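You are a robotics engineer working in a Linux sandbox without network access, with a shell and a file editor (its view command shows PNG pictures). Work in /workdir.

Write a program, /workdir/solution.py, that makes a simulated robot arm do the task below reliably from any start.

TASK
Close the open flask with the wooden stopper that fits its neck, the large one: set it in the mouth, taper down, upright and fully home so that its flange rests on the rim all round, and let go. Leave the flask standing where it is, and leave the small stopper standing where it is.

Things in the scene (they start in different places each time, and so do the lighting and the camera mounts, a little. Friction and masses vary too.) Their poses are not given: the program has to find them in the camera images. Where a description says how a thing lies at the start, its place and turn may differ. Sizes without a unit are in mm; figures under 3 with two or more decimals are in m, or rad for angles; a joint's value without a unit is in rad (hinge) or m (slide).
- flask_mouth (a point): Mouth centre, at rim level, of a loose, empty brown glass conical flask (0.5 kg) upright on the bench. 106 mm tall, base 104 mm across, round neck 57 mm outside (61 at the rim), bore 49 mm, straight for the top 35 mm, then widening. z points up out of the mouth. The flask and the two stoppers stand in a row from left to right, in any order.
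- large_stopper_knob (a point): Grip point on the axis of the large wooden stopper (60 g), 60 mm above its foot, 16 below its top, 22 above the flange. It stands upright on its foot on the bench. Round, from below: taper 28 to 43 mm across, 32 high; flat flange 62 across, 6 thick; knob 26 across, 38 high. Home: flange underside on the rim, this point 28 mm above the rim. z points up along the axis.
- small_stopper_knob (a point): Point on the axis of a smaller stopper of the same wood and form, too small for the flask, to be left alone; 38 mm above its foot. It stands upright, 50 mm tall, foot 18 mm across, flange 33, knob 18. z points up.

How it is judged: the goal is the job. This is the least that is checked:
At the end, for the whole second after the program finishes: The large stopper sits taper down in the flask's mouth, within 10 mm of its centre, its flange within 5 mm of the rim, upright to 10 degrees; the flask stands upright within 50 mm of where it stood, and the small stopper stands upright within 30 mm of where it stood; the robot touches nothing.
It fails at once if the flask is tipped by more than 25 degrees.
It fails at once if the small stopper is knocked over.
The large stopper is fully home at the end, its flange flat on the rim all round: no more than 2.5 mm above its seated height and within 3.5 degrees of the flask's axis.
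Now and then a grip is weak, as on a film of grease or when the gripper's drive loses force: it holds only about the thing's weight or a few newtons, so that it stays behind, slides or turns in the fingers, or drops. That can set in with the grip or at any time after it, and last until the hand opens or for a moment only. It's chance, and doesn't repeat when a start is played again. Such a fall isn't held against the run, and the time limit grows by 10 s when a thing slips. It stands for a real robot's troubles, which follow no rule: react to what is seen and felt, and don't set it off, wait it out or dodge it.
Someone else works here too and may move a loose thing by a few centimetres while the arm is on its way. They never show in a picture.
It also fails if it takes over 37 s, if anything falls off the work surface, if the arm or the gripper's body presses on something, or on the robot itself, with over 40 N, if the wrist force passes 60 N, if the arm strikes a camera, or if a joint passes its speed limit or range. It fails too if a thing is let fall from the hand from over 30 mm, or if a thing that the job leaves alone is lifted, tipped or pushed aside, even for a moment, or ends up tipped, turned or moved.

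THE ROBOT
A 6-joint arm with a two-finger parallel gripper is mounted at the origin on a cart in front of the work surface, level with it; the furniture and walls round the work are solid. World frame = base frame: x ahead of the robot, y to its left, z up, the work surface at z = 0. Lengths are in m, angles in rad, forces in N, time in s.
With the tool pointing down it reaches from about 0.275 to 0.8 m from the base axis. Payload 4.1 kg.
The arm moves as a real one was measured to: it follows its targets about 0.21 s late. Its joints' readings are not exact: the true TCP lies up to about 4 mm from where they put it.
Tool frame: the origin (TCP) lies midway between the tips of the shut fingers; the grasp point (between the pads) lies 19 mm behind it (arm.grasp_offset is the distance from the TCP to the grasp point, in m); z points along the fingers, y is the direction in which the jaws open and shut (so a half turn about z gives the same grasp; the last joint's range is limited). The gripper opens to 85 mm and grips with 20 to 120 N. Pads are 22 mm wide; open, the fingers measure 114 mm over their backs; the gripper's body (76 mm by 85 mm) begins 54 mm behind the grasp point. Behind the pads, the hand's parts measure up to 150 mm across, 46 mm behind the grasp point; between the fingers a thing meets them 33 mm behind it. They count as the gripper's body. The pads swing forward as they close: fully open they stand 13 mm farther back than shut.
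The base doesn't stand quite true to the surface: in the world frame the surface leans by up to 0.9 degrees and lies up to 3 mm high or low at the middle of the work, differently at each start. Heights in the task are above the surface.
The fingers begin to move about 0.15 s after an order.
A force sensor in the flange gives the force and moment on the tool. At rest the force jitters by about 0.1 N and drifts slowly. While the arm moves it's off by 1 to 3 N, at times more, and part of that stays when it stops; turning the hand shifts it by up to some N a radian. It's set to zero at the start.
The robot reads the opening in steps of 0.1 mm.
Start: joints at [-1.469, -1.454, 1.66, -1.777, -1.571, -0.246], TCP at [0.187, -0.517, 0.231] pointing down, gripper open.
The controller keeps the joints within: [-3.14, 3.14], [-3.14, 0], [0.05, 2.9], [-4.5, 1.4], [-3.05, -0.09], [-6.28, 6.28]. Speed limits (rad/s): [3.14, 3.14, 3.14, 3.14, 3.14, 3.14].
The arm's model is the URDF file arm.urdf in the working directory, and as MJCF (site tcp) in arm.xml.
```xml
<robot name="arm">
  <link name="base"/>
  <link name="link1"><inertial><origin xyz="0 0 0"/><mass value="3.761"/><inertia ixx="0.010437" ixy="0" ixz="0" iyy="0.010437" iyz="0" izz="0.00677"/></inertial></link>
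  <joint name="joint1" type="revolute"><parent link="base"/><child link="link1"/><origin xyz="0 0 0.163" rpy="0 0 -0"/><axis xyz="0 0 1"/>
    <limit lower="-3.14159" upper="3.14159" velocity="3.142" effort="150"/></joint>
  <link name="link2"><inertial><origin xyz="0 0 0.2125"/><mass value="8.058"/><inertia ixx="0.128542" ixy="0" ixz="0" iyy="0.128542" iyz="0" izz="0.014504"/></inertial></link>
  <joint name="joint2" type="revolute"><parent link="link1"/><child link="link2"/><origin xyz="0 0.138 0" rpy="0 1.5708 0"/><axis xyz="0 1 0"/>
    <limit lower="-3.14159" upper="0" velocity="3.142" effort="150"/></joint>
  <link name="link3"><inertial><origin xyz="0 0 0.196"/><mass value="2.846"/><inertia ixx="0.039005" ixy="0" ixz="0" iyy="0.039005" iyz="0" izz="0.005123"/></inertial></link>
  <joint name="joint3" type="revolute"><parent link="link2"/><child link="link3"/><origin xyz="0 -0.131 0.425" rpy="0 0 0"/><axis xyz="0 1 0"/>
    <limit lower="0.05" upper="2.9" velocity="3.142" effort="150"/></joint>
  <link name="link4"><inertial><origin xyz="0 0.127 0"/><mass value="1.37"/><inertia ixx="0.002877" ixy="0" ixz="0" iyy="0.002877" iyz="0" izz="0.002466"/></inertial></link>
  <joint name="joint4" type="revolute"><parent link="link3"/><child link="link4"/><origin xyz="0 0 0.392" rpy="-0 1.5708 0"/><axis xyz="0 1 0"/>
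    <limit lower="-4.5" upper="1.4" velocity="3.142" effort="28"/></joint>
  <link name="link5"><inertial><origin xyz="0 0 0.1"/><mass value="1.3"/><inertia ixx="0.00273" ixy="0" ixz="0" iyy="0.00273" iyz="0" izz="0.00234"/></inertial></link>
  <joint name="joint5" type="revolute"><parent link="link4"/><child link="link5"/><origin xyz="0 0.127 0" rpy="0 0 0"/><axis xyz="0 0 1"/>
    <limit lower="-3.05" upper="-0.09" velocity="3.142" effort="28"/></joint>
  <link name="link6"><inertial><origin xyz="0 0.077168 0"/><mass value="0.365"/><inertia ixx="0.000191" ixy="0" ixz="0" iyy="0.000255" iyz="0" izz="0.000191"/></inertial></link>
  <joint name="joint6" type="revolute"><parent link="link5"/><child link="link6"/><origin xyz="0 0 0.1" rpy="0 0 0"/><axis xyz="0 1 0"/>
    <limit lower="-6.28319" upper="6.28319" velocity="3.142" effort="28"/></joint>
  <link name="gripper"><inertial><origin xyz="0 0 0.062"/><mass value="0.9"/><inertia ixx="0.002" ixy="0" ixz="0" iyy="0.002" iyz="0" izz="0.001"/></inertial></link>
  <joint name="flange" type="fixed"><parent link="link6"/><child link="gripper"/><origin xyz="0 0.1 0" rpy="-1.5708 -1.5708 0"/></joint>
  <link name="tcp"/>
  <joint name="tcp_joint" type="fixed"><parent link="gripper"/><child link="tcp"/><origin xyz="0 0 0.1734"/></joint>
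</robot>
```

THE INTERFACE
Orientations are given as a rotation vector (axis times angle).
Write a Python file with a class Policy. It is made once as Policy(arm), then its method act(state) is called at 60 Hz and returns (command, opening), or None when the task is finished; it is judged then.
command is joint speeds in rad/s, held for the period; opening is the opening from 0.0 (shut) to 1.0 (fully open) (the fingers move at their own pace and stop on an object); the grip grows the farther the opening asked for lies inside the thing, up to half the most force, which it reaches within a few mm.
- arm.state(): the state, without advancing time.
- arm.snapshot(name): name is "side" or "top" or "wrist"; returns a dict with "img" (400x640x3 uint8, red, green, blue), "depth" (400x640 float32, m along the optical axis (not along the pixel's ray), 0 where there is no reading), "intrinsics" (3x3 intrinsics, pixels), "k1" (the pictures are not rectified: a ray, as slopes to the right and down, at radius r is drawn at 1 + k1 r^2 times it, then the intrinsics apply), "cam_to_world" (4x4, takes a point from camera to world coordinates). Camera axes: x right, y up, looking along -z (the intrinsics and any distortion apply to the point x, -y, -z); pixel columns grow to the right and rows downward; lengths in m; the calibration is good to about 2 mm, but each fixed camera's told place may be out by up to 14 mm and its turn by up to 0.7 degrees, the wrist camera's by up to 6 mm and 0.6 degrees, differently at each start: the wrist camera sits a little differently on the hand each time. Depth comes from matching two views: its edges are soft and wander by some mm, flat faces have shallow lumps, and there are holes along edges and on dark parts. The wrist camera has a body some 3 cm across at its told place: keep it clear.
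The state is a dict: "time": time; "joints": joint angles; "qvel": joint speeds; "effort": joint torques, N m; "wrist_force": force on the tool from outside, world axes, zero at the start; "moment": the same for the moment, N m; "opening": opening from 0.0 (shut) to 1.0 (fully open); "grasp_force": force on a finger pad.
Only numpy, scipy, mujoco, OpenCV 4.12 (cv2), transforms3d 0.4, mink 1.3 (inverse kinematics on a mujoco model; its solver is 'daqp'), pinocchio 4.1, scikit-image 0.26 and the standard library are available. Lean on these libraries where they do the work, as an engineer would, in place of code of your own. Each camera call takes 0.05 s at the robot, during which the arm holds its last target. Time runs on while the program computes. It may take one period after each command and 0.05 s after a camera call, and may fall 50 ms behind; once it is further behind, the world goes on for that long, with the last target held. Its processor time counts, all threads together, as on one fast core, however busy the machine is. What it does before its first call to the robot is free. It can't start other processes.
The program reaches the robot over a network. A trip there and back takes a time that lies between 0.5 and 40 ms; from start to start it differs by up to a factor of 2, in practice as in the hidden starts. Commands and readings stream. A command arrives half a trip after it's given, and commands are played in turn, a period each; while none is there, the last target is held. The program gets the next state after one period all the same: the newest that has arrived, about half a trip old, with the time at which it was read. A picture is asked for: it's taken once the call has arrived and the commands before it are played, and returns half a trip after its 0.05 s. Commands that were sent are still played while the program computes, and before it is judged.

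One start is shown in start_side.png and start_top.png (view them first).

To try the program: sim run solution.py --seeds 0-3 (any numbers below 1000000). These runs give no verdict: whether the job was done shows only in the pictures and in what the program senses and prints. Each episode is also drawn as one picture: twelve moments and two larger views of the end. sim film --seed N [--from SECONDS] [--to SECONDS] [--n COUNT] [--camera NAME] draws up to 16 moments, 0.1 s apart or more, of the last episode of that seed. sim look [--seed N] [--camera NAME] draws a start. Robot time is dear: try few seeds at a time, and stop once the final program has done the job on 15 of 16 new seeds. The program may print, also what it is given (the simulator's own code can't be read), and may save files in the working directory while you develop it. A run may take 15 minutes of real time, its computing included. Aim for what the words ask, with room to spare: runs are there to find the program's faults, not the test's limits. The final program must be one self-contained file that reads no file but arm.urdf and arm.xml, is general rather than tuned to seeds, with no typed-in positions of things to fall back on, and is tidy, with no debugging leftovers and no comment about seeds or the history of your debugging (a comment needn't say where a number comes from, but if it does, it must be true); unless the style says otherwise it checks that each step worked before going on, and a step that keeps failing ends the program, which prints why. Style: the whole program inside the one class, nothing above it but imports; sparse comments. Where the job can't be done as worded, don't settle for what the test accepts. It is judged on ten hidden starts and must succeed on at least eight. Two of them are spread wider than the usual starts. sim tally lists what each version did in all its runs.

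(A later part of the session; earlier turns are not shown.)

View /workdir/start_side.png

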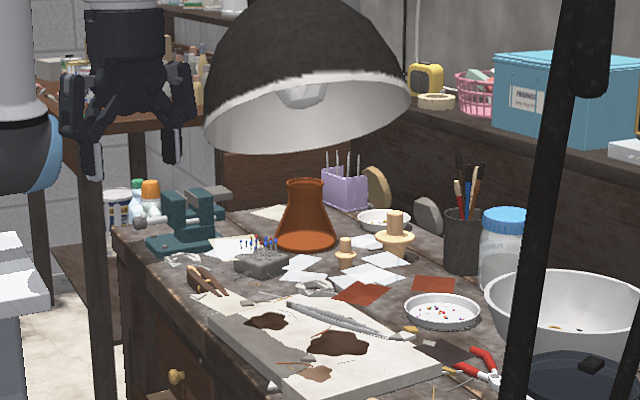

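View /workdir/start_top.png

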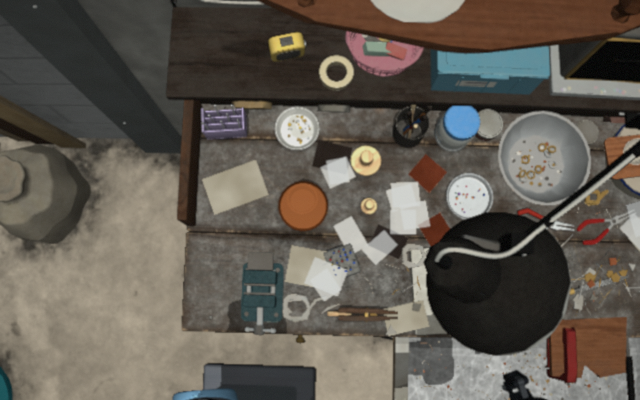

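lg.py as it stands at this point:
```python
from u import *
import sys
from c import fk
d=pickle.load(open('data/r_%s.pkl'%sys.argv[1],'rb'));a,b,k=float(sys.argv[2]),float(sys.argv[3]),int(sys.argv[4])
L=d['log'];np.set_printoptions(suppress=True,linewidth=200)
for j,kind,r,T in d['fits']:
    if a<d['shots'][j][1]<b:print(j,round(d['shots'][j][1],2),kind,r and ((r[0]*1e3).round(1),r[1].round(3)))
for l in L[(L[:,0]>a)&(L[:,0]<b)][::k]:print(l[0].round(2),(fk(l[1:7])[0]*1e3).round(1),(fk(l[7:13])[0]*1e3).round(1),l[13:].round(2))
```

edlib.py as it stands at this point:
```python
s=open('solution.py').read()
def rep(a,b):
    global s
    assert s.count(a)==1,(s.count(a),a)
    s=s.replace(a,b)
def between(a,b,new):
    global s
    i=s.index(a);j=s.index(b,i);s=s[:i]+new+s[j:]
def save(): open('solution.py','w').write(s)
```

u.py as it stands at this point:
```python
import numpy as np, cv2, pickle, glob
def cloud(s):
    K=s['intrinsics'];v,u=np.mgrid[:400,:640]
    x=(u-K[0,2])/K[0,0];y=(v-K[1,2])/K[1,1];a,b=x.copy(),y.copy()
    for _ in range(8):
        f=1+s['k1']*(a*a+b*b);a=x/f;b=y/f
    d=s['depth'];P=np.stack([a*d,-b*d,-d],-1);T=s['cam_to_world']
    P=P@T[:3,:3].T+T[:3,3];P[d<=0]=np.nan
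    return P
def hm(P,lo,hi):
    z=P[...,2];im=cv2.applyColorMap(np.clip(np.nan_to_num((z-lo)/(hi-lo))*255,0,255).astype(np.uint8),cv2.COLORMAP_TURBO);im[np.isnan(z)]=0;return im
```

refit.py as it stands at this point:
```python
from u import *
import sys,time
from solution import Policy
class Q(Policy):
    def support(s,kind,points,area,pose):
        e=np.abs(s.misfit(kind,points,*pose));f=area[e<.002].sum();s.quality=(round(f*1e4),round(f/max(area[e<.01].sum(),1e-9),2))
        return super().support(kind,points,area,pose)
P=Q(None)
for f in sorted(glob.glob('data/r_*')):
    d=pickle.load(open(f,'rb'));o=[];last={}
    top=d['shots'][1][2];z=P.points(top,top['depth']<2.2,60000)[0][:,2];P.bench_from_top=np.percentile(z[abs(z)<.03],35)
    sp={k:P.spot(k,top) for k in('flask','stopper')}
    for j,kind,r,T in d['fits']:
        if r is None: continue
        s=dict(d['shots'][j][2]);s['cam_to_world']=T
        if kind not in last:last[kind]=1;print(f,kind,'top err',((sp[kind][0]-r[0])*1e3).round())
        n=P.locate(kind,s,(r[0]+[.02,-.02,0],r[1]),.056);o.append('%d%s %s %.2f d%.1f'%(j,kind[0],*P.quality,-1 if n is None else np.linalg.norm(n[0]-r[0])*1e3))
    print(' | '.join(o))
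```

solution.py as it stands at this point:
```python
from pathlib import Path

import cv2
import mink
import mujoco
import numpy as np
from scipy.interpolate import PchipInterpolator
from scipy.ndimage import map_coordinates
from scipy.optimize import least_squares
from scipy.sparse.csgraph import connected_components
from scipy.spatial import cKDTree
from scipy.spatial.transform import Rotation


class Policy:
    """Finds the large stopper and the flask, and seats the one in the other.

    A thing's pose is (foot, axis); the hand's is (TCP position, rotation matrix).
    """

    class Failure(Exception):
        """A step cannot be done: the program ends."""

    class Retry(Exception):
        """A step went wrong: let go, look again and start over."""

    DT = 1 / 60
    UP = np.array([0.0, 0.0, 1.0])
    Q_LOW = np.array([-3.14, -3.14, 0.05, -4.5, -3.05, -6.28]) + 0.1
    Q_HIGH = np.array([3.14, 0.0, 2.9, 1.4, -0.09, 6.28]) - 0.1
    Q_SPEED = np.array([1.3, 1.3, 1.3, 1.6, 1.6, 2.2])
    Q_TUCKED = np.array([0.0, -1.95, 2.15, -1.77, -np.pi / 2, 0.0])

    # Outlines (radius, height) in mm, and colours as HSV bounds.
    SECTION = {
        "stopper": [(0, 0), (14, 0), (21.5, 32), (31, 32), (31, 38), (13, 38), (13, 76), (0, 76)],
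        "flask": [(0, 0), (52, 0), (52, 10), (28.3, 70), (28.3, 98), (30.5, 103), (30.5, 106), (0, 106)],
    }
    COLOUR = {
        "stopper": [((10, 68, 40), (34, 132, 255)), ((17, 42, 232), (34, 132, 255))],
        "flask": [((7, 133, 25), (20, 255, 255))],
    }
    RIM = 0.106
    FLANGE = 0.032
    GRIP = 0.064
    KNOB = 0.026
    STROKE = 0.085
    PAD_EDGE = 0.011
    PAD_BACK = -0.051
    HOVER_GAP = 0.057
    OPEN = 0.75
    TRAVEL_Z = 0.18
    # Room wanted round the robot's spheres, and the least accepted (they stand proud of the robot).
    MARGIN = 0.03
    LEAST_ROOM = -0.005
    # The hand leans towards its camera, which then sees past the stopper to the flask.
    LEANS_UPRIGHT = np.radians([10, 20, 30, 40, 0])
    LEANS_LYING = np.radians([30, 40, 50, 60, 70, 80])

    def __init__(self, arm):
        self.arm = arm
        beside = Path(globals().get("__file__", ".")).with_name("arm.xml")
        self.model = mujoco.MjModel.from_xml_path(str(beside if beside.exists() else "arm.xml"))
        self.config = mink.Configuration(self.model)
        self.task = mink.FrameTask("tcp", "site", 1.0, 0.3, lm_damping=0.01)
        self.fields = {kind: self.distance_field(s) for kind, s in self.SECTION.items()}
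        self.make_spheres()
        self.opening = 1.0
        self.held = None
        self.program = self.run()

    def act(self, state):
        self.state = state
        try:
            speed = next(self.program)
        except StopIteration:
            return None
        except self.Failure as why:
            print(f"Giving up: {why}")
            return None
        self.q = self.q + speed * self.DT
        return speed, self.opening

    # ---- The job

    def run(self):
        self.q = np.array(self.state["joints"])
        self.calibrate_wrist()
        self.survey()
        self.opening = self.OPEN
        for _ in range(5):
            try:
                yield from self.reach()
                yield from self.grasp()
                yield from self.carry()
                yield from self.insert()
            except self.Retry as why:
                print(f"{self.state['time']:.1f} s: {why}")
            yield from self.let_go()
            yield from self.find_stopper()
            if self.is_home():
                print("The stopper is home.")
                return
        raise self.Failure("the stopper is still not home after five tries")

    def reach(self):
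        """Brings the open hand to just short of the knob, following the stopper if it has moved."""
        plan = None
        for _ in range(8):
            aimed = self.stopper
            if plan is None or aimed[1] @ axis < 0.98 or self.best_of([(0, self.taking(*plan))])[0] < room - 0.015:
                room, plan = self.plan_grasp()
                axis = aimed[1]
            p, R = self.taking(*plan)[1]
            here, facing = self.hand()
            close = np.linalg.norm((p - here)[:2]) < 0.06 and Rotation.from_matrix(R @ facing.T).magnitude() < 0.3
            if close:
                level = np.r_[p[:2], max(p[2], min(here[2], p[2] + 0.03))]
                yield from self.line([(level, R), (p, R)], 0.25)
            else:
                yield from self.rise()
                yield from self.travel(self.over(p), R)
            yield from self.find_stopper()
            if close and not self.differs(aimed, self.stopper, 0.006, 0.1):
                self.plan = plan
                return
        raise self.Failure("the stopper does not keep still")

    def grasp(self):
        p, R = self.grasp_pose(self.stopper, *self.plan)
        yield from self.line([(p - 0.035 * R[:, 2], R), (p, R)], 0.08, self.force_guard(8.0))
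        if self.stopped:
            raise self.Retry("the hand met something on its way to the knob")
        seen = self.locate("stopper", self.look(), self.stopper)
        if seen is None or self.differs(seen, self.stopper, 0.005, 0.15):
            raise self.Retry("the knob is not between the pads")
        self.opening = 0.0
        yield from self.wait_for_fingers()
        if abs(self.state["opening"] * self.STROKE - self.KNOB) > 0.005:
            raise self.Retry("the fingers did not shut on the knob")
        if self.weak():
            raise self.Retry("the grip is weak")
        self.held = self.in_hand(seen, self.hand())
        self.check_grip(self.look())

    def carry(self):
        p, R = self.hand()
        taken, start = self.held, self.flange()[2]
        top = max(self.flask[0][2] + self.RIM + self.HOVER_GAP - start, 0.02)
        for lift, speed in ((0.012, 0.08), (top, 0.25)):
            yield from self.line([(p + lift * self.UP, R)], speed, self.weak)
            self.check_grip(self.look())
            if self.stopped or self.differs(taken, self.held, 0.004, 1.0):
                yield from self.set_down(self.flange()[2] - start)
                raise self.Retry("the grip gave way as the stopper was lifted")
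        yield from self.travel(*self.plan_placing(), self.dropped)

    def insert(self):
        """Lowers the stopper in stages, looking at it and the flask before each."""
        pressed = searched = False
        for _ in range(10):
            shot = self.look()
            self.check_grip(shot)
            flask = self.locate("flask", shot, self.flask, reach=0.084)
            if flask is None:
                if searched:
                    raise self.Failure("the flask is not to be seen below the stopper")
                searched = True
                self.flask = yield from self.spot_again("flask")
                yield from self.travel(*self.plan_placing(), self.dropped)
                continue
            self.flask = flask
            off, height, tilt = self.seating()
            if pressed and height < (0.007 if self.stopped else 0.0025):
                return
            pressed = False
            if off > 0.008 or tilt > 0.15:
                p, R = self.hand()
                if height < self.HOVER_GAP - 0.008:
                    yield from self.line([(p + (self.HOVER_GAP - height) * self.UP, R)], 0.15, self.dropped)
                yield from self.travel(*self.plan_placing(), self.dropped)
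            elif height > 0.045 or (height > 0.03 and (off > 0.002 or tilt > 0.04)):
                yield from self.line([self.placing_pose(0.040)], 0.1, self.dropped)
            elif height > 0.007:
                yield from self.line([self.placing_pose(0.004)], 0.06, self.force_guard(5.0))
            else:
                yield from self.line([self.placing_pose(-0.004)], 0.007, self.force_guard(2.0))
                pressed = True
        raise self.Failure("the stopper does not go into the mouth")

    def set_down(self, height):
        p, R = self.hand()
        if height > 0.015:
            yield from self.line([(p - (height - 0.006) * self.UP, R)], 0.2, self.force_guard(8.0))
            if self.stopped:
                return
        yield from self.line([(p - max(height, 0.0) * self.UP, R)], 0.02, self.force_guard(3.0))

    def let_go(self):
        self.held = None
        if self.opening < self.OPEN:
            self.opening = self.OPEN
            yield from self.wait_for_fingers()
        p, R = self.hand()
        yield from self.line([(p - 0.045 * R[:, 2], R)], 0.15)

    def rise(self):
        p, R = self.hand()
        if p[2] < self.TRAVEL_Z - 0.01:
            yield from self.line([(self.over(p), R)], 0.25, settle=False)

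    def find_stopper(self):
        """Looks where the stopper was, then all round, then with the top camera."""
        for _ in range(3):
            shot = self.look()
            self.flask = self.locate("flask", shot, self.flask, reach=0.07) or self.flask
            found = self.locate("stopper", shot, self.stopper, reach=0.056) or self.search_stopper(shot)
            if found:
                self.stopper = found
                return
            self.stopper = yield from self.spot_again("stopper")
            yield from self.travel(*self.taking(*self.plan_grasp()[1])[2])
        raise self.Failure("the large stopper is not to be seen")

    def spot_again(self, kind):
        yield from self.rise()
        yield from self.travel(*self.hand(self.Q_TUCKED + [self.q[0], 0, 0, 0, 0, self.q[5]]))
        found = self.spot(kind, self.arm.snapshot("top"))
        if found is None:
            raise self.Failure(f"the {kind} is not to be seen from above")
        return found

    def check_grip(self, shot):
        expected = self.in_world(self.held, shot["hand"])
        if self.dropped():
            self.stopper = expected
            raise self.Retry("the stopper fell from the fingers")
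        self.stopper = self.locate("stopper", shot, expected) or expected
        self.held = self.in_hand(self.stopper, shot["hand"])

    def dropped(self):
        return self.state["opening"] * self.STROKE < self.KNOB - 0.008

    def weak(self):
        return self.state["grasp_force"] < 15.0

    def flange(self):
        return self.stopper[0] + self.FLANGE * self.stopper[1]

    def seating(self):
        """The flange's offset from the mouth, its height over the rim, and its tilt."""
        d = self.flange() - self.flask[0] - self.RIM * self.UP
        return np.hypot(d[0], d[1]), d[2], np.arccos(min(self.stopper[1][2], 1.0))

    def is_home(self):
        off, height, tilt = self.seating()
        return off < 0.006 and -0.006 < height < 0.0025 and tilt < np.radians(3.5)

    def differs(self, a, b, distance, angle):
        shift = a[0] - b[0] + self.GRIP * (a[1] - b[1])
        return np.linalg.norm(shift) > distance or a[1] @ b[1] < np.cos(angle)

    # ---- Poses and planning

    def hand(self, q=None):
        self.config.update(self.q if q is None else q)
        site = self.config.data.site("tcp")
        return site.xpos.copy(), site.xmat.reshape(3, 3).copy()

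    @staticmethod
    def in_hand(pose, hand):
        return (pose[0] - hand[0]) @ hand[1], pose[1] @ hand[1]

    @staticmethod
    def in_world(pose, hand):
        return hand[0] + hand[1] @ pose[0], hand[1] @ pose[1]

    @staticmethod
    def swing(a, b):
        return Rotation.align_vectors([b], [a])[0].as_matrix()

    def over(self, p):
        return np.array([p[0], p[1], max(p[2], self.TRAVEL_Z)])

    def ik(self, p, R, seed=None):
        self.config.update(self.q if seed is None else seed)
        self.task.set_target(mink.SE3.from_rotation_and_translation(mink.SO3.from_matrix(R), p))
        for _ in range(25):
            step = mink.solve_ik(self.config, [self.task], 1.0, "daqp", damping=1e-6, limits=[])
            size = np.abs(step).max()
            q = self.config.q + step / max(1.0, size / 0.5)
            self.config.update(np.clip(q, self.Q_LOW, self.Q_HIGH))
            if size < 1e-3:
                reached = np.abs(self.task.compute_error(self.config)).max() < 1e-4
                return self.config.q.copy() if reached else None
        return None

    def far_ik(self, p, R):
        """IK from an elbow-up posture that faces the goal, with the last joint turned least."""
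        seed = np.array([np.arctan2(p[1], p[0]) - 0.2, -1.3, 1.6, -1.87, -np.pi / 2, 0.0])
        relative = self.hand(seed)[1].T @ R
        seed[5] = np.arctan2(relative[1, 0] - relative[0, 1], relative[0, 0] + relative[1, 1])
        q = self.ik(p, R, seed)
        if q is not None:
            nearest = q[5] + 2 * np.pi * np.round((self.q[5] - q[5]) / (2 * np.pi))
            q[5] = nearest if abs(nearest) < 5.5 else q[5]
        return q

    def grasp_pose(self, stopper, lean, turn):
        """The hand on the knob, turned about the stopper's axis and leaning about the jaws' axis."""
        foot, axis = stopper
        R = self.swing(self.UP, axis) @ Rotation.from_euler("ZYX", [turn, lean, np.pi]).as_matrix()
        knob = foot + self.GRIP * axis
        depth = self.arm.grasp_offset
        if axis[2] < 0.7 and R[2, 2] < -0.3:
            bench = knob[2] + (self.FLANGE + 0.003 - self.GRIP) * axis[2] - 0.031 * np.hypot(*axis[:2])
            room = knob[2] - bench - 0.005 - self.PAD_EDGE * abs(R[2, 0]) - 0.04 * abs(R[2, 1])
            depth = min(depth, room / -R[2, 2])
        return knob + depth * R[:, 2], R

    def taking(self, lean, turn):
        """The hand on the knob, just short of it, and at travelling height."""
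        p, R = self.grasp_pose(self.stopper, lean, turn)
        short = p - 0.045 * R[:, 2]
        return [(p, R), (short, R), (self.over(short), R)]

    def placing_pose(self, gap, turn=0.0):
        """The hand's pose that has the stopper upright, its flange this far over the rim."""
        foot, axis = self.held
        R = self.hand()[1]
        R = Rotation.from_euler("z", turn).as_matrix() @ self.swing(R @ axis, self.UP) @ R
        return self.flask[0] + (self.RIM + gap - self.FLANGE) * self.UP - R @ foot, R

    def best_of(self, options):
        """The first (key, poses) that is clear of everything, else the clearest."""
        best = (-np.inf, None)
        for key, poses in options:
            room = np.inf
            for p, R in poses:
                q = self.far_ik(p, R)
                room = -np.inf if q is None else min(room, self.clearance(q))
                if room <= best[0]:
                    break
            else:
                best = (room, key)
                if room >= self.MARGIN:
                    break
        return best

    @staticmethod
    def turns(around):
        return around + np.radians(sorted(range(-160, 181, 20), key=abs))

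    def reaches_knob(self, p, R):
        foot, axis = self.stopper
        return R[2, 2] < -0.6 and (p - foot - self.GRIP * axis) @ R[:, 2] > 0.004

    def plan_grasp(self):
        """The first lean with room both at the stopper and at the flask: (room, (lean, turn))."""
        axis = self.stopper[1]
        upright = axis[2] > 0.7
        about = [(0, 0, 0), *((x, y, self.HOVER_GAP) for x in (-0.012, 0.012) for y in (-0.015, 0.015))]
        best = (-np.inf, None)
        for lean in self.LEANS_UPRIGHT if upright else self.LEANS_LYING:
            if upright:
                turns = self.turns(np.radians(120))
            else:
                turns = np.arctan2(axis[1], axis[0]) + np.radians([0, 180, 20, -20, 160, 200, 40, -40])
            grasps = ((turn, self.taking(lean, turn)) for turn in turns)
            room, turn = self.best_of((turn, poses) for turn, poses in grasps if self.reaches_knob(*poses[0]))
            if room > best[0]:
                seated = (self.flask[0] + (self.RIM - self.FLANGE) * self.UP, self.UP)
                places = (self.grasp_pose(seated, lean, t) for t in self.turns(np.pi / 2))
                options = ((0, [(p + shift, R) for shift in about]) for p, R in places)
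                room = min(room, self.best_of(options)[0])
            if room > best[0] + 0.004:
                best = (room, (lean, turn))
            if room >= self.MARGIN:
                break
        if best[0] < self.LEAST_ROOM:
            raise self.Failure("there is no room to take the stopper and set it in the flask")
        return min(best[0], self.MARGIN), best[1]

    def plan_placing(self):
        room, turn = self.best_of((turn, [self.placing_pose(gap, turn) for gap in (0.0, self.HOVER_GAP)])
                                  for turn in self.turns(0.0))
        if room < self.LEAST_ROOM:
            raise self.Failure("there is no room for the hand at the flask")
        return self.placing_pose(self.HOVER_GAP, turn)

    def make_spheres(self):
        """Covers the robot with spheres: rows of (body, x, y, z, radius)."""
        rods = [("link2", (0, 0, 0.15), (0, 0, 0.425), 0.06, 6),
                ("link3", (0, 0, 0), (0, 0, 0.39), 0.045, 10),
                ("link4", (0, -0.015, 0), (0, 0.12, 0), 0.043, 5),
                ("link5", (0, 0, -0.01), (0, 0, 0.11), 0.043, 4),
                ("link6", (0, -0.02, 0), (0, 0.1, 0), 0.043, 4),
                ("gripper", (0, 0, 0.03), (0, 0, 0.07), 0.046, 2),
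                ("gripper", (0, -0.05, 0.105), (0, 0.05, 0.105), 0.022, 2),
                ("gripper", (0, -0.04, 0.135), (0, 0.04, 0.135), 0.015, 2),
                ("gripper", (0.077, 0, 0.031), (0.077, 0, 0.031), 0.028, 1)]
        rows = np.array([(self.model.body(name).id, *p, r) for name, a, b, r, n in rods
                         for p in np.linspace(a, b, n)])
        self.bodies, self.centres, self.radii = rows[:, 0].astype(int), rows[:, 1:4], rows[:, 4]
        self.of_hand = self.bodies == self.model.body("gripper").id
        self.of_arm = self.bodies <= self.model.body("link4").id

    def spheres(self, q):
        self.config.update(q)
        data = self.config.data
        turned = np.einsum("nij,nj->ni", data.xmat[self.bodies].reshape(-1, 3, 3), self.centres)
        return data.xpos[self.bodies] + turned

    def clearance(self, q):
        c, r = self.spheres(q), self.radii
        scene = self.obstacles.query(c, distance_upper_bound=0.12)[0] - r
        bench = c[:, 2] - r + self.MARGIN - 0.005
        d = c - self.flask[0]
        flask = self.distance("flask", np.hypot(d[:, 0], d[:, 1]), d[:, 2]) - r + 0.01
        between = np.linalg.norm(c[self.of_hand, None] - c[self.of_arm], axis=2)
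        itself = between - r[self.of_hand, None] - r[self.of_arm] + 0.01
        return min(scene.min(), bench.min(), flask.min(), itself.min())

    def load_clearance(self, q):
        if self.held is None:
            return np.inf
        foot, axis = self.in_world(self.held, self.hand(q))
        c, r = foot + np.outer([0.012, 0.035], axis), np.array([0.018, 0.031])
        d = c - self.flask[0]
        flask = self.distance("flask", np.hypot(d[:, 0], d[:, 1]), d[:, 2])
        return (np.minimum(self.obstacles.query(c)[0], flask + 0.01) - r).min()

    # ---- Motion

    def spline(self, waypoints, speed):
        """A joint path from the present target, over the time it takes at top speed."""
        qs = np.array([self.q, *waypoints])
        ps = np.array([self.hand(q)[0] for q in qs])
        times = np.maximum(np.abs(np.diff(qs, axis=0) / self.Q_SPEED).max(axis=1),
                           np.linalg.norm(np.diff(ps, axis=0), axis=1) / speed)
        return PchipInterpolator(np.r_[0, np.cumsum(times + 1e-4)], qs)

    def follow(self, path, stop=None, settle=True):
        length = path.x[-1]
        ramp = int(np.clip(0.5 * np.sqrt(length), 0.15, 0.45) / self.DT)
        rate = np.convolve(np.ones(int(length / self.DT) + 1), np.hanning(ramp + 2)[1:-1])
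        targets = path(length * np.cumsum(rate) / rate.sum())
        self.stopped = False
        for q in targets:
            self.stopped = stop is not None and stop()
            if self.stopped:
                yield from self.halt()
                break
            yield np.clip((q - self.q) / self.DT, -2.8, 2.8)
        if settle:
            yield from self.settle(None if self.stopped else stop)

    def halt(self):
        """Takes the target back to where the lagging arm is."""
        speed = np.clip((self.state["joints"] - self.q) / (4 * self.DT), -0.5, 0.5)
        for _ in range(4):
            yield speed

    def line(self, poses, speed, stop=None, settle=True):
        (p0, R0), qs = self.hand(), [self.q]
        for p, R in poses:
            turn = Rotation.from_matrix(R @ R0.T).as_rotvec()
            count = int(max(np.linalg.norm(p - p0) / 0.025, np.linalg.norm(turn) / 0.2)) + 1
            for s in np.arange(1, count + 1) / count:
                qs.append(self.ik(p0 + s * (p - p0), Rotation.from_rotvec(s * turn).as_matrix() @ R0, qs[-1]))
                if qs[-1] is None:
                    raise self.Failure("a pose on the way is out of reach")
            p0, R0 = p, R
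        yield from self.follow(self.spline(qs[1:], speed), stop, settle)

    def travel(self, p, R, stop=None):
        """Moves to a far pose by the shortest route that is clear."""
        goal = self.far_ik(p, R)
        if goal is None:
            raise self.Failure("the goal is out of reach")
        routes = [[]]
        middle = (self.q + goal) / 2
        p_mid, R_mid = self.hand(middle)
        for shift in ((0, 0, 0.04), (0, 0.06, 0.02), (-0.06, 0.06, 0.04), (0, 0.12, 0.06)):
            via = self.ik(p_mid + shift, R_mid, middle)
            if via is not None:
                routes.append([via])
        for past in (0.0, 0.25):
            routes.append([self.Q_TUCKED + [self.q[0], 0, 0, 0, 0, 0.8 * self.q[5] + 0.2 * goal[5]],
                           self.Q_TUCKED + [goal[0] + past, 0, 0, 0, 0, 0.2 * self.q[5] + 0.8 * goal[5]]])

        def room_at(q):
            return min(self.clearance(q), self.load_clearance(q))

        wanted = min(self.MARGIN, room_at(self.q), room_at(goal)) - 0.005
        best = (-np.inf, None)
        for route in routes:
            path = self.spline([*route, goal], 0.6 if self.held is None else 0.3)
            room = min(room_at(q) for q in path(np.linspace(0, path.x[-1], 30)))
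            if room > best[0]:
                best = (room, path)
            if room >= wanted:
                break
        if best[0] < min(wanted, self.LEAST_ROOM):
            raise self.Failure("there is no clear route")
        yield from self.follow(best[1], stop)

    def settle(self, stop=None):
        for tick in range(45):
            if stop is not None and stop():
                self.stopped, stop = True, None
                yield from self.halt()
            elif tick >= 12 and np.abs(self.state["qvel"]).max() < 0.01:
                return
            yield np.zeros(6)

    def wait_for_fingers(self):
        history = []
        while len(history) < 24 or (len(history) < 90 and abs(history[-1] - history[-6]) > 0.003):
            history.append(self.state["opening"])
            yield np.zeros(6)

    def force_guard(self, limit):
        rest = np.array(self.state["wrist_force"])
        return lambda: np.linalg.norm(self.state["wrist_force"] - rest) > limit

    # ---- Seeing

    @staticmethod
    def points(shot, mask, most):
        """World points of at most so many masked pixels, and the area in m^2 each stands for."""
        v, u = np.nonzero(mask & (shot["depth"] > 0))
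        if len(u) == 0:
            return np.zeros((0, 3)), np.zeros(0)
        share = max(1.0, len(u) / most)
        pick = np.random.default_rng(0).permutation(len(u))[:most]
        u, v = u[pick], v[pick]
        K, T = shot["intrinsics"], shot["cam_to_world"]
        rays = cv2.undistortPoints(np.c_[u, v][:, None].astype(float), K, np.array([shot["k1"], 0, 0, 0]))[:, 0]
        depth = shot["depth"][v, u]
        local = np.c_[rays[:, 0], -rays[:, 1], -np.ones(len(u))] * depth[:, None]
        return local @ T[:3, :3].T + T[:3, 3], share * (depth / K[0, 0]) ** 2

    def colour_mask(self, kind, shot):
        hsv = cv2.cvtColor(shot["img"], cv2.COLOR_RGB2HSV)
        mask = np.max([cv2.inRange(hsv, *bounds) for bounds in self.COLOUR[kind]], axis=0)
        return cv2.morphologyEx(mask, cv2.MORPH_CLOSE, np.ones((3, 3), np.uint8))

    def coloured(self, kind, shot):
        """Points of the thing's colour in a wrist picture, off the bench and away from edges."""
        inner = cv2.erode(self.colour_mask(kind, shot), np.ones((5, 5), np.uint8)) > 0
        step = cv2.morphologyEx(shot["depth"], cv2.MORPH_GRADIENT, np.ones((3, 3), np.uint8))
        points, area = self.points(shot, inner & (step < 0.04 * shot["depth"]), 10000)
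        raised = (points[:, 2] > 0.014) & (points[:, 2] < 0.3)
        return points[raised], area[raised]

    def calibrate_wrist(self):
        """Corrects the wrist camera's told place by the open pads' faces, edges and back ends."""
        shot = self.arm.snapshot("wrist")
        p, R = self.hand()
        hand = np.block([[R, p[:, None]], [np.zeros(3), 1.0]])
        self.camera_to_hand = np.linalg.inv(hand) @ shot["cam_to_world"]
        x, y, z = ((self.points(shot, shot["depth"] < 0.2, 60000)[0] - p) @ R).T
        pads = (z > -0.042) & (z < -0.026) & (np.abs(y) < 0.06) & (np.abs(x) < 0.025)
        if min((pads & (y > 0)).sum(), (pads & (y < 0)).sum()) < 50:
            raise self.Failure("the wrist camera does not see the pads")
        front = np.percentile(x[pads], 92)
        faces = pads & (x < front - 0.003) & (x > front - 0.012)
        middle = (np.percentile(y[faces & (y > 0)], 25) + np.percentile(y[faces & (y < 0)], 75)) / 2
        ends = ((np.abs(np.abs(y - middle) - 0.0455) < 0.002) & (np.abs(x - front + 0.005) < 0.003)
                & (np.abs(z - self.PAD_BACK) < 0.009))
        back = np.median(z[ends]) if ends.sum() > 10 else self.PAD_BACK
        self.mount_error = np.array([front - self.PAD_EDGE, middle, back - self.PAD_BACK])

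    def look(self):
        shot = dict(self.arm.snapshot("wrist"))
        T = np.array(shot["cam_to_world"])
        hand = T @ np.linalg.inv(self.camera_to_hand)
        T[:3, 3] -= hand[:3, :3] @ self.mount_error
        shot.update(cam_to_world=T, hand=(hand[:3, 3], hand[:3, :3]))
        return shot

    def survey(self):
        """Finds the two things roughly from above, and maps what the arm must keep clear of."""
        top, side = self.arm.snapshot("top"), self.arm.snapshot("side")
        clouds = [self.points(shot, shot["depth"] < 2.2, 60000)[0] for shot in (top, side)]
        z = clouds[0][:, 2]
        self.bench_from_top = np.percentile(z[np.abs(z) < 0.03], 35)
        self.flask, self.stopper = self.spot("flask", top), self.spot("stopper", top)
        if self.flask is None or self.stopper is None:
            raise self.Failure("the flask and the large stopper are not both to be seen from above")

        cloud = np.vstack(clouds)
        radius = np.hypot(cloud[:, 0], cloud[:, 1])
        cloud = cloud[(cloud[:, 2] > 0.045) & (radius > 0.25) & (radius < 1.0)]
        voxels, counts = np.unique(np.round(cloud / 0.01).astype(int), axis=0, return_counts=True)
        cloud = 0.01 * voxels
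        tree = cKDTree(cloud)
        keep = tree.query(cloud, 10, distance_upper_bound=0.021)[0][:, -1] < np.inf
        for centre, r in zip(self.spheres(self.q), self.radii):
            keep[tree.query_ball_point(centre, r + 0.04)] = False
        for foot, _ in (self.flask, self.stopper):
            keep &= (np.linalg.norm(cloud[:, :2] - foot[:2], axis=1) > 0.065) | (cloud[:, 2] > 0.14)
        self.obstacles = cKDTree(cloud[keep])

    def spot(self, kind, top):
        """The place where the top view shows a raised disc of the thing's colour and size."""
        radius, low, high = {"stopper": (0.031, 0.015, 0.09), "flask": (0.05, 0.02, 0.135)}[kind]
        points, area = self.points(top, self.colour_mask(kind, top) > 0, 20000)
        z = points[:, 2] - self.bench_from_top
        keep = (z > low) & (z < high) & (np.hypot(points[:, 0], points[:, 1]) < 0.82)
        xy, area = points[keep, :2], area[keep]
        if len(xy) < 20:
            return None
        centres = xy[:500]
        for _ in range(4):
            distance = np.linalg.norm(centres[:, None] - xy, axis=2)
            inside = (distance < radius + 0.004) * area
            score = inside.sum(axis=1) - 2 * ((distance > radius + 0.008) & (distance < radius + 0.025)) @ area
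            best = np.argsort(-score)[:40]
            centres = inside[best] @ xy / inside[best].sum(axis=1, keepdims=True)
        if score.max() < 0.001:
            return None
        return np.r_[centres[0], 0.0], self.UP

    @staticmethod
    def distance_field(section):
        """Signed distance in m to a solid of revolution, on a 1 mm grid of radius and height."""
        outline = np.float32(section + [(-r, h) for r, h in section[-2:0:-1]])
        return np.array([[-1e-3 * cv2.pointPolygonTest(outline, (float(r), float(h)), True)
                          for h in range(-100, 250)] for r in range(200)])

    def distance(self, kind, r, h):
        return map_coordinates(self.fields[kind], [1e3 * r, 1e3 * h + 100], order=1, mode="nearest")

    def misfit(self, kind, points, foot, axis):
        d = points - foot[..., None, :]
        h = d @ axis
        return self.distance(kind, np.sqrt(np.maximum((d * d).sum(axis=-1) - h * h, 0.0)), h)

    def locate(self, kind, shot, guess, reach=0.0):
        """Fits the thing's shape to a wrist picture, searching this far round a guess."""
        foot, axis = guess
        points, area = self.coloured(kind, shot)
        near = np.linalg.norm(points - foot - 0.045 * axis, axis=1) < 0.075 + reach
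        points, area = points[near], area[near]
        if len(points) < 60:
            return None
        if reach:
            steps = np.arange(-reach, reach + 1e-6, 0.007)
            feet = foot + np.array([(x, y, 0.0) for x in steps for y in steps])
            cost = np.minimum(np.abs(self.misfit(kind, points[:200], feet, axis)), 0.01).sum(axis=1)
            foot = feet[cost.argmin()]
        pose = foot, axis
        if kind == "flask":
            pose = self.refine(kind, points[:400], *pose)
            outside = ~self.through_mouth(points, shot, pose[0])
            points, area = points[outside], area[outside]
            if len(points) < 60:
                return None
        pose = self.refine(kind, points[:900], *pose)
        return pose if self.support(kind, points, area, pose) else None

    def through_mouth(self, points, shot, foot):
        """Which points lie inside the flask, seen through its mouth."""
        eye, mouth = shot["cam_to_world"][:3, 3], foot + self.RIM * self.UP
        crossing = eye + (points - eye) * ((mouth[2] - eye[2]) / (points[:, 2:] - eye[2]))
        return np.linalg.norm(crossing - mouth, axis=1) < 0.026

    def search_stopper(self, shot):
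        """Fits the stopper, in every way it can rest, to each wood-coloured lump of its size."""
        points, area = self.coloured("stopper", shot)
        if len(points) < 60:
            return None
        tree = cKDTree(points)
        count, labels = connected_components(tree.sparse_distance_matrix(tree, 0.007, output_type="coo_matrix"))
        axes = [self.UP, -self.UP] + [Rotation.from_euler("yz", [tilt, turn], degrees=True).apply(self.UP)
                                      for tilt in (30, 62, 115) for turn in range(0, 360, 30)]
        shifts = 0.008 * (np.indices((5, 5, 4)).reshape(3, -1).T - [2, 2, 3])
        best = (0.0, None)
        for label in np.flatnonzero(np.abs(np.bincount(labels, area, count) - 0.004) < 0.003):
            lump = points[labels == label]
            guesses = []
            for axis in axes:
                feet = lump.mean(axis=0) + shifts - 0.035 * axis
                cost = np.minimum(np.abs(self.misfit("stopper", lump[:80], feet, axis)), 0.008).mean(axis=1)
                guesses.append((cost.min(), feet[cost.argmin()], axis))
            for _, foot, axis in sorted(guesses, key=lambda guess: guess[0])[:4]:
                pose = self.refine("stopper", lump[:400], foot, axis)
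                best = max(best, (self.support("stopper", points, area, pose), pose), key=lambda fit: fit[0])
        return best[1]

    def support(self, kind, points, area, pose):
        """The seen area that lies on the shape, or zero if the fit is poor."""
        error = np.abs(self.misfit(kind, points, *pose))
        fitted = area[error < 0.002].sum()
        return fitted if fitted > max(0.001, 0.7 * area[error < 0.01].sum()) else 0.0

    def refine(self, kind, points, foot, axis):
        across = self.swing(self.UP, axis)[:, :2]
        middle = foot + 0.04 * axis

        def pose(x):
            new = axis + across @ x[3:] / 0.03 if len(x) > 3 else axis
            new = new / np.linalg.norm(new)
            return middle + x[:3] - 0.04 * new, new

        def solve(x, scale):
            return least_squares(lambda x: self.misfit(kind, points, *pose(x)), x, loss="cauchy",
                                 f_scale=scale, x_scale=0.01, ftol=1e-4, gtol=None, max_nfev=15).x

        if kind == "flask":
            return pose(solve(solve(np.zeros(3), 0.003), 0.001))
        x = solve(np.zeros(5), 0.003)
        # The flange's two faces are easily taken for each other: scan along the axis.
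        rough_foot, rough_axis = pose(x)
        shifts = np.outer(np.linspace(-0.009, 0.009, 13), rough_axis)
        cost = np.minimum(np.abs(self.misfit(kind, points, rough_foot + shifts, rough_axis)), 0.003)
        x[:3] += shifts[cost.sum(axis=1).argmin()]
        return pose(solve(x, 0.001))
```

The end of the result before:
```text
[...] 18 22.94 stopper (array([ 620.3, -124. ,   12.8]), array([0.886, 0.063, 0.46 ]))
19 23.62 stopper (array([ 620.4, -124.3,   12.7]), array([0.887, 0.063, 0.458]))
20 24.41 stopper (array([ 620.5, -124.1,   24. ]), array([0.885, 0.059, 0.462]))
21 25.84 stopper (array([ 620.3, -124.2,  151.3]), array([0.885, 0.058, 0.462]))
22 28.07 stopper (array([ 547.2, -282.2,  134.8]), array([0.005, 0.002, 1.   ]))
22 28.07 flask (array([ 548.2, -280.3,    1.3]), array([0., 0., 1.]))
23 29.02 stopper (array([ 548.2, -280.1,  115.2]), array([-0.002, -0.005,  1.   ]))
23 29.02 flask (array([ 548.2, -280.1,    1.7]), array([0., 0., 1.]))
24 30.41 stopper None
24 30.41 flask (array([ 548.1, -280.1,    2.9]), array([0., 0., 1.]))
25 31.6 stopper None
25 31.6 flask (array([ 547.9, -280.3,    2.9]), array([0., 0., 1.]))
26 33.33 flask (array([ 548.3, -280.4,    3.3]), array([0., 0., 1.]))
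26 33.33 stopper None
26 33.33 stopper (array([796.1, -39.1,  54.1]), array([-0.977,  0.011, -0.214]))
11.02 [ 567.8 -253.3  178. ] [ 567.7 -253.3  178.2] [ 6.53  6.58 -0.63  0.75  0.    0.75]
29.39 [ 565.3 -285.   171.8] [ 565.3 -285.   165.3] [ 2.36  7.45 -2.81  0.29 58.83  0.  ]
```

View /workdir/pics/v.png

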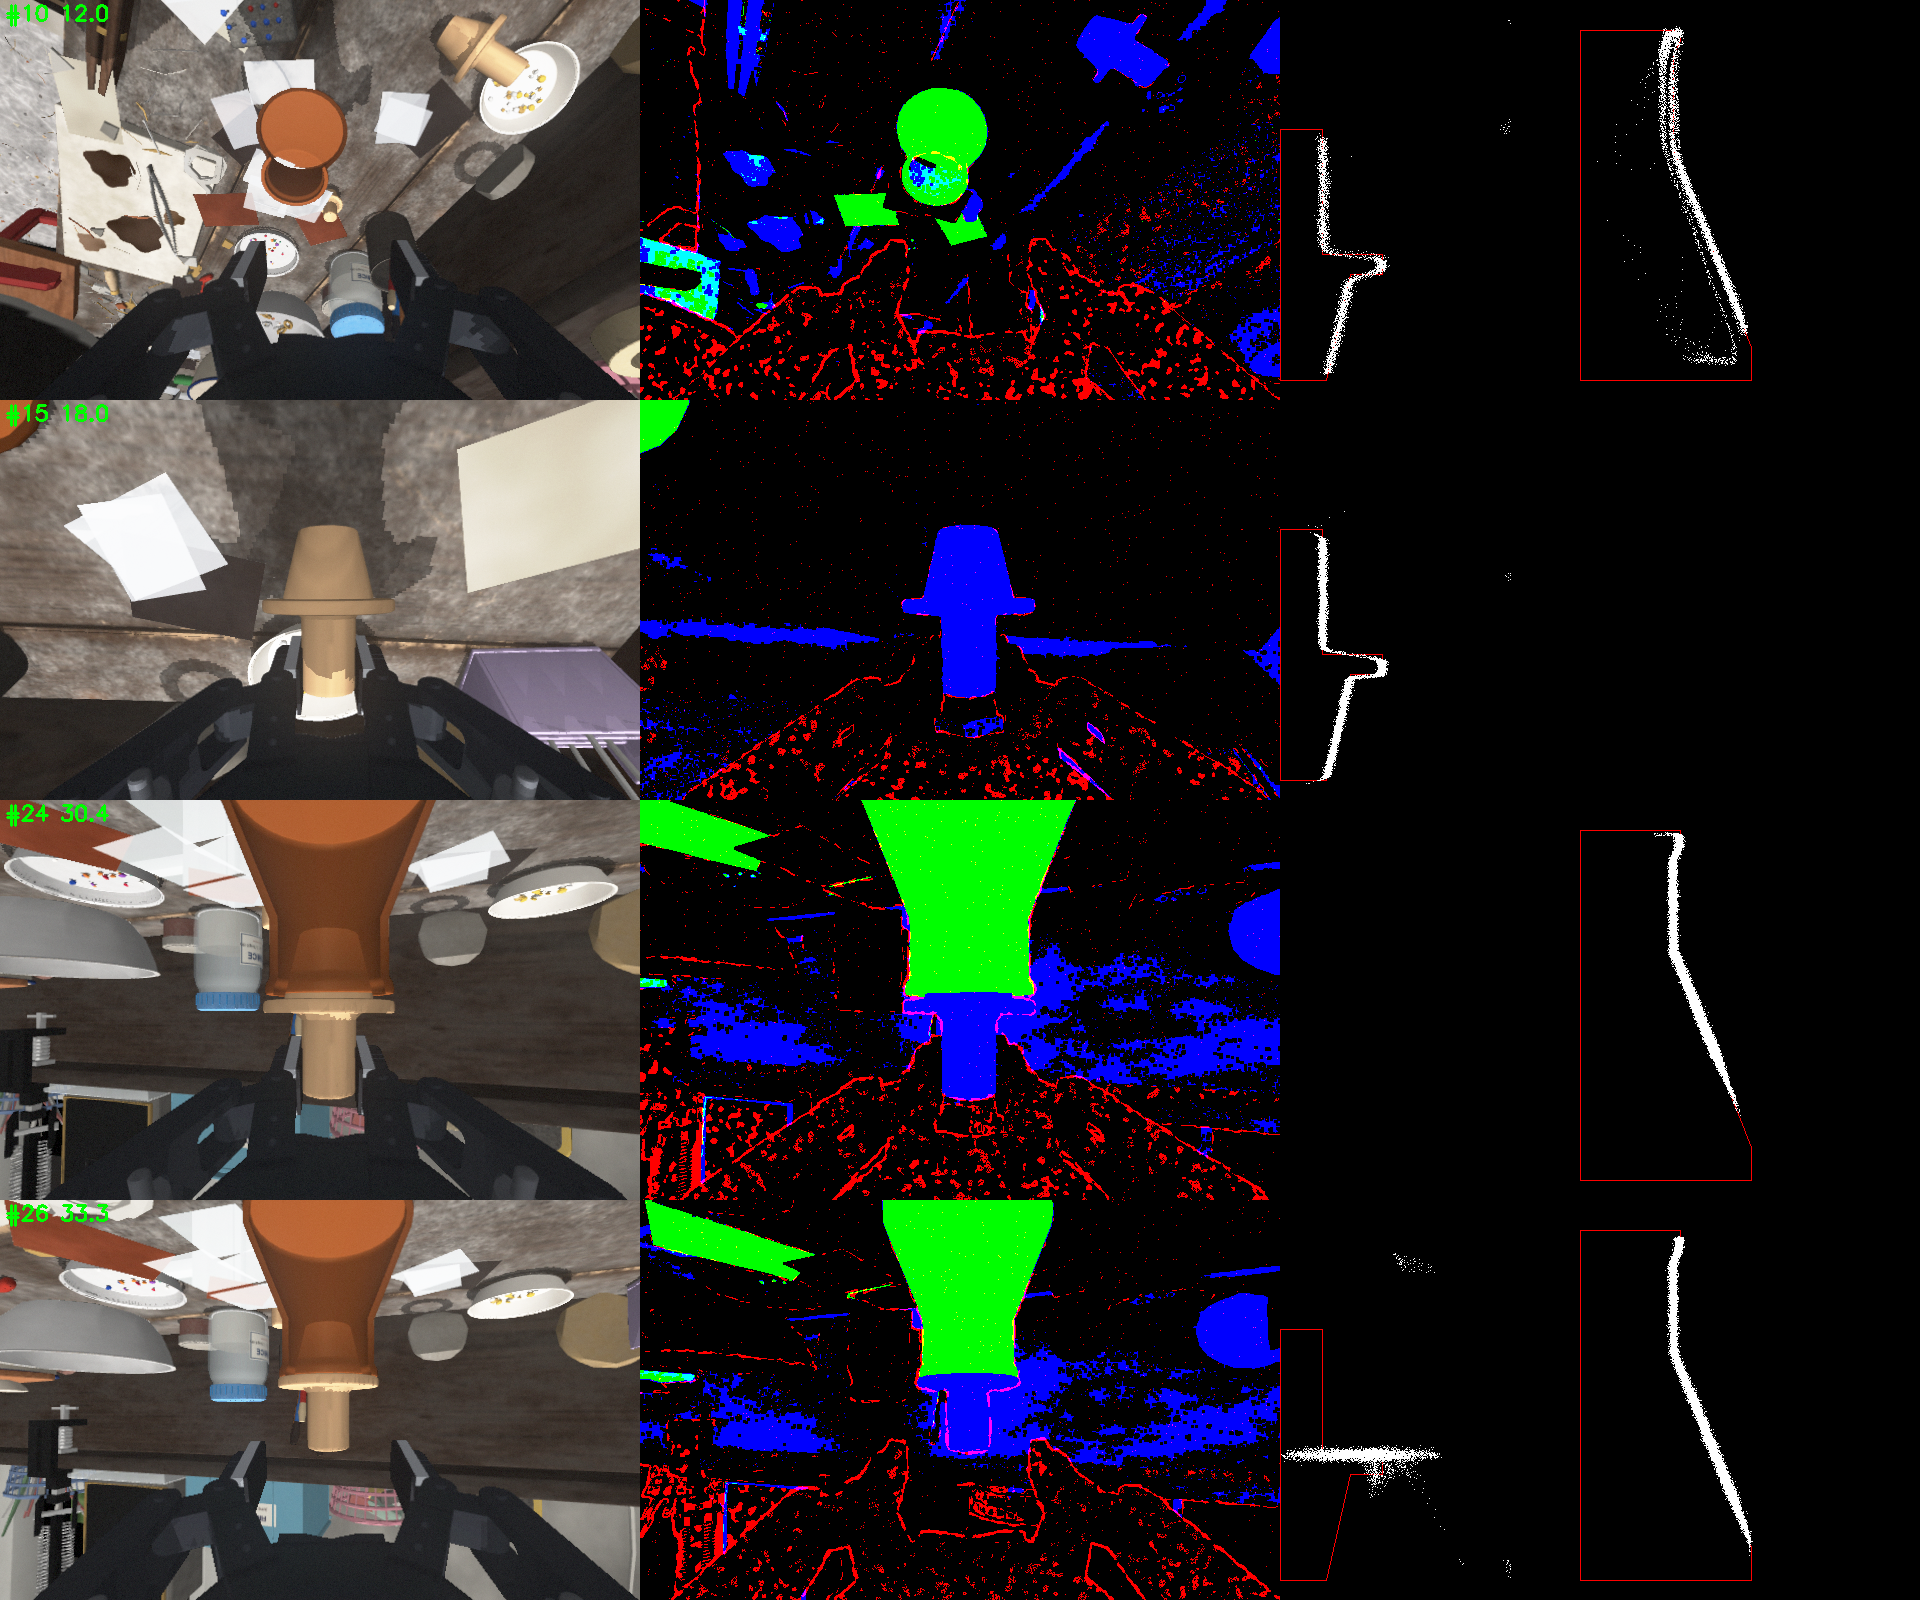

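```bash
cd /workdir; python3 lg.py 17553257 16.4 18.6 3
```

```bash
cd /workdir; cat > ed.py <<'E'
from edlib import *
rep("return pose if self.support(kind, points, area, pose) else None","return pose if self.support(kind, shot, points, area, pose) else None")
rep('''self.support("stopper", points, area, pose), pose), key=lambda fit: fit[0])''','''support, pose), key=lambda fit: fit[0])''')
rep('''                best = max(best, (support''','''                support = self.support("stopper", shot, points, area, pose)
                best = max(best, (support''')
between('    def support(','    def refine','''    def support(self, kind, shot, points, area, pose):
        """The seen area that lies on the shape, or zero if the fit is poor."""
        error = np.abs(self.misfit(kind, points, *pose))
        fitted = area[error < 0.002].sum()
        if fitted < max(0.0006, 0.7 * area[error < 0.01].sum()):
            return 0.0
        return 0.0 if kind == "stopper" and self.seen_through(shot, *pose) else fitted

    def seen_through(self, shot, foot, axis):
        """Whether the depth picture shows empty space where the stopper's wood would be."""
        angles = np.linspace(0, 2 * np.pi, 8, endpoint=False)
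        ring = np.c_[np.cos(angles), np.sin(angles)] @ self.swing(self.UP, axis)[:, :2].T
        inner = np.vstack([foot + h * axis + r * ring for r, h in ((0.009, 0.01), (0.025, 0.035), (0.007, 0.068))])
        K, T = shot["intrinsics"], shot["cam_to_world"]
        local = (inner - T[:3, 3]) @ T[:3, :3] * [1, -1, -1]
        pixels = cv2.projectPoints(local, np.zeros(3), np.zeros(3), K, np.array([shot["k1"], 0, 0, 0]))[0][:, 0]
        depth = map_coordinates(shot["depth"], pixels.T[::-1], order=0)
        return (depth > local[:, 2] + 0.006).sum() > 4

''')
rep('''        points, area = self.coloured("stopper", shot)
''','''        points, area = self.coloured("stopper", shot)
        near = (np.linalg.norm((points - self.stopper[0])[:, :2], axis=1) < 0.35) & (points[:, 2] < 0.17)
        points, area = points[near], area[near]
''')
rep("np.abs(np.bincount(labels, area, count) - 0.004) < 0.003)","np.abs(np.bincount(labels, area, count) - 0.003) < 0.0023)")
save()
E
python3 ed.py; sed -i 's/def support(s,kind,points/def support(s,kind,shot,points/; s/super().support(kind,points/super().support(kind,shot,points/' hook.py refit.py
cat > rs.py <<'E'
from u import *
import time
from solution import Policy
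P=Policy(None);n=0
for f in sorted(glob.glob('data/r_*')):
    d=pickle.load(open(f,'rb'))
    for j,kind,r,T in d['fits']:
        if r is None or kind!='stopper': continue
        s=dict(d['shots'][j][2]);s['cam_to_world']=T;n+=1
        if P.seen_through(s,*r):print('through',f,j,r[0].round(3))
        if j==3 or (j in(10,26) and '1755' in f):
            P.stopper=r;t=time.process_time();g=P.search_stopper(s);print(f,j,g and ((g[0]-r[0])*1e3).round(),g and g[1].round(2),round(time.process_time()-t,2))
print(n)
E
OMP_NUM_THREADS=1 python3 rs.py
```

```text
13 16.53 stopper (array([ 617.4, -123.1,   12.2]), array([0.885, 0.05 , 0.463]))
14 17.21 stopper (array([ 617.6, -123.5,   12.2]), array([0.886, 0.057, 0.461]))
15 17.98 stopper (array([ 620.8, -123.8,   16.6]), array([0.832, 0.061, 0.551]))
16.42 [ 679.5 -119.5   24.9] [ 679.9 -119.5   23.6] [ 1.33  6.59 -0.02  0.75  0.    0.75]
16.47 [ 679.7 -119.5   24.4] [ 679.9 -119.5   23.6] [1.4  6.31 0.26 0.75 0.   0.75]
16.52 [ 679.8 -119.5   24.1] [ 679.9 -119.5   23.6] [ 1.49  6.31 -0.11  0.75  0.    0.75]
16.66 [ 679.9 -119.5   23.8] [ 679.9 -119.5   23.6] [ 1.61  6.5  -0.1   0.75  0.    0.  ]
16.71 [ 679.9 -119.5   23.7] [ 679.9 -119.5   23.6] [1.89 6.77 0.13 0.75 0.   0.  ]
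16.76 [ 679.9 -119.5   23.7] [ 679.9 -119.5   23.6] [ 1.9   6.64 -0.18  0.75  0.    0.  ]
16.81 [ 679.9 -119.5   23.7] [ 679.9 -119.5   23.6] [1.47 6.38 0.01 0.75 0.   0.  ]
16.86 [ 679.9 -119.5   23.7] [ 679.9 -119.5   23.6] [ 2.06  6.7  -0.1   0.7   0.    0.  ]
16.91 [ 679.9 -119.5   23.6] [ 679.9 -119.5   23.6] [ 1.76  6.4  -0.06  0.61  0.    0.  ]
16.96 [ 679.9 -119.5   23.6] [ 679.9 -119.5   23.6] [1.56 6.65 0.31 0.52 0.   0.  ]
17.01 [ 679.9 -119.5   23.6] [ 679.9 -119.5   23.6] [1.61 6.63 0.13 0.43 0.   0.  ]
17.06 [ 679.9 -119.5   23.6] [ 679.9 -119.5   23.6] [ 1.6   6.36 -0.39  0.35  0.    0.  ]
17.11 [ 680.  -119.6   23.7] [ 679.9 -119.5   23.6] [ 1.48  6.4   1.18  0.29 58.69  0.  ]
17.16 [ 680.  -119.6   23.8] [ 679.9 -119.5   23.6] [ 1.36  6.62  0.83  0.29 58.64  0.  ]
17.21 [ 680.  -119.6   23.8] [ 679.9 -119.5   23.6] [ 1.65  6.57  0.54  0.29 58.65  0.  ]
17.35 [ 680.  -119.6   23.8] [ 680.  -119.5   24.2] [ 1.63  6.66  1.04  0.29 58.65  0.  ]
17.4 [ 680.  -119.6   23.8] [ 680.  -119.5   26.3] [ 1.79  6.65  1.16  0.29 58.66  0.  ]
17.45 [ 680.  -119.6   23.8] [ 680.  -119.5   29.6] [ 1.79  6.67  0.56  0.29 58.66  0.  ]
17.5 [ 680.  -119.5   23.9] [ 680.  -119.5   33. ] [ 1.82  6.49 -0.63  0.29 58.7   0.  ]
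17.55 [ 679.9 -119.5   24.4] [ 680.  -119.5   35.1] [ 1.79  6.78 -1.7   0.29 58.74  0.  ]
17.6 [ 679.8 -119.5   25.7] [ 679.9 -119.5   35.6] [ 2.02  6.23 -1.5   0.29 58.74  0.  ]
17.65 [ 679.8 -119.5   27.7] [ 679.9 -119.5   35.6] [ 2.07  6.13 -1.43  0.29 58.74  0.  ]
17.7 [ 679.9 -119.5   29.8] [ 679.9 -119.5   35.6] [ 2.19  7.02 -1.3   0.29 58.74  0.  ]
17.75 [ 680.  -119.5   31.7] [ 679.9 -119.5   35.6] [ 2.44  6.14 -0.91  0.29 58.74  0.  ]
17.8 [ 680.  -119.5   33. ] [ 679.9 -119.5   35.6] [ 1.7   6.51 -0.76  0.29 58.8   0.  ]
17.85 [ 680.  -119.5   33.9] [ 679.9 -119.5   35.6] [ 1.44  6.69 -0.72  0.3  18.33  0.  ]
17.9 [ 679.9 -119.5   34.5] [ 680.  -119.5   34.5] [ 1.48  7.13 -1.93  0.29 58.81  0.  ]
17.95 [ 679.9 -119.5   34.9] [ 680.  -119.5   34.1] [ 1.82  6.57 -1.24  0.29 58.77  0.  ]
18.1 [ 679.9 -119.5   34.7] [ 680.  -119.5   34.1] [ 1.62  6.28 -1.32  0.29 58.78  0.  ]
18.15 [ 679.9 -119.5   34.5] [ 680.  -119.5   34.1] [ 2.    6.6  -1.08  0.29 58.79  0.  ]
18.2 [ 679.9 -119.5   34.4] [ 680.  -119.5   33.8] [ 2.07  6.31 -1.52  0.29 58.79  0.  ]
18.25 [ 679.9 -119.5   34.2] [ 680.  -119.5   33.2] [ 1.66  6.28 -1.5   0.29 58.79  0.  ]
18.3 [ 679.9 -119.5   34.1] [ 680.  -119.5   32.3] [ 1.43  5.94 -1.76  0.29 58.79  0.  ]
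18.35 [ 679.9 -119.5   34. ] [ 680.  -119.5   31.3] [ 1.99  6.08 -1.59  0.29 58.79  0.  ]
18.4 [ 679.9 -119.5   33.7] [ 680.  -119.5   30.3] [ 1.6   6.2  -1.07  0.29 58.79  0.  ]
18.45 [ 679.9 -119.5   33.3] [ 680.  -119.5   29.3] [ 1.17  6.54 -0.96  0.29 58.79  0.  ]
18.5 [ 679.9 -119.5   32.7] [ 680.  -119.5   28.4] [ 1.44  6.43 -1.14  0.29 58.79  0.  ]
18.55 [ 679.9 -119.5   32. ] [ 680.  -119.5   27.6] [ 1.57  6.14 -1.12  0.29 58.79  0.  ]
```

```text
data/r_16609225.pkl 3 [-1. -1.  0.] [0.01 0.   1.  ] 1.18
data/r_16983608.pkl 3 [-0. -0. -0.] [-0.01 -0.02  1.  ] 0.91
data/r_16983776.pkl 3 [1. 0. 0.] [0.01 0.01 1.  ] 1.2
data/r_16983879.pkl 3 [ 0. -1.  0.] [ 0.01 -0.01  1.  ] 0.89
data/r_16983905.pkl 3 [-0.  1.  0.] [0.03 0.   1.  ] 0.76
data/r_17020782.pkl 3 [-0. -1.  0.] [ 0.01 -0.02  1.  ] 0.56
data/r_17021649.pkl 3 [-0. -0.  0.] [0.02 0.01 1.  ] 1.1
data/r_17195881.pkl 3 [ 0.  0. -0.] [0.   0.01 1.  ] 0.79
data/r_17195884.pkl 3 [0. 0. 0.] [ 0.02 -0.01  1.  ] 0.77
data/r_17196289.pkl 3 [0. 0. 0.] [ 0.02 -0.    1.  ] 2.07
data/r_17196540.pkl 3 [-0.  0. -0.] [ 0.   -0.02  1.  ] 0.55
data/r_17236823.pkl 3 [0. 0. 0.] [-0. -0.  1.] 0.82
data/r_17237209.pkl 3 [-0.  0. -0.] [ 0. -0.  1.] 0.65
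data/r_17237561.pkl 3 [-0.  0. -0.] [ 0.01 -0.02  1.  ] 0.78
data/r_17271215.pkl 3 [ 0. -0.  0.] [0. 0. 1.] 1.28
data/r_17553257.pkl 3 [-0.  0. -0.] [ 0.02 -0.    1.  ] 1.2
data/r_17553257.pkl 10 [0. 0. 0.] [0.89 0.05 0.46] 0.61
through data/r_17553257.pkl 26 [ 0.796 -0.039  0.054]
data/r_17553257.pkl 26 None None 0.85
data/r_17553820.pkl 3 [-0. -0. -0.] [ 0.   -0.03  1.  ] 0.57
data/r_17553820.pkl 10 [0. 0. 0.] [-0.52 -0.73 -0.45] 0.81
212
```

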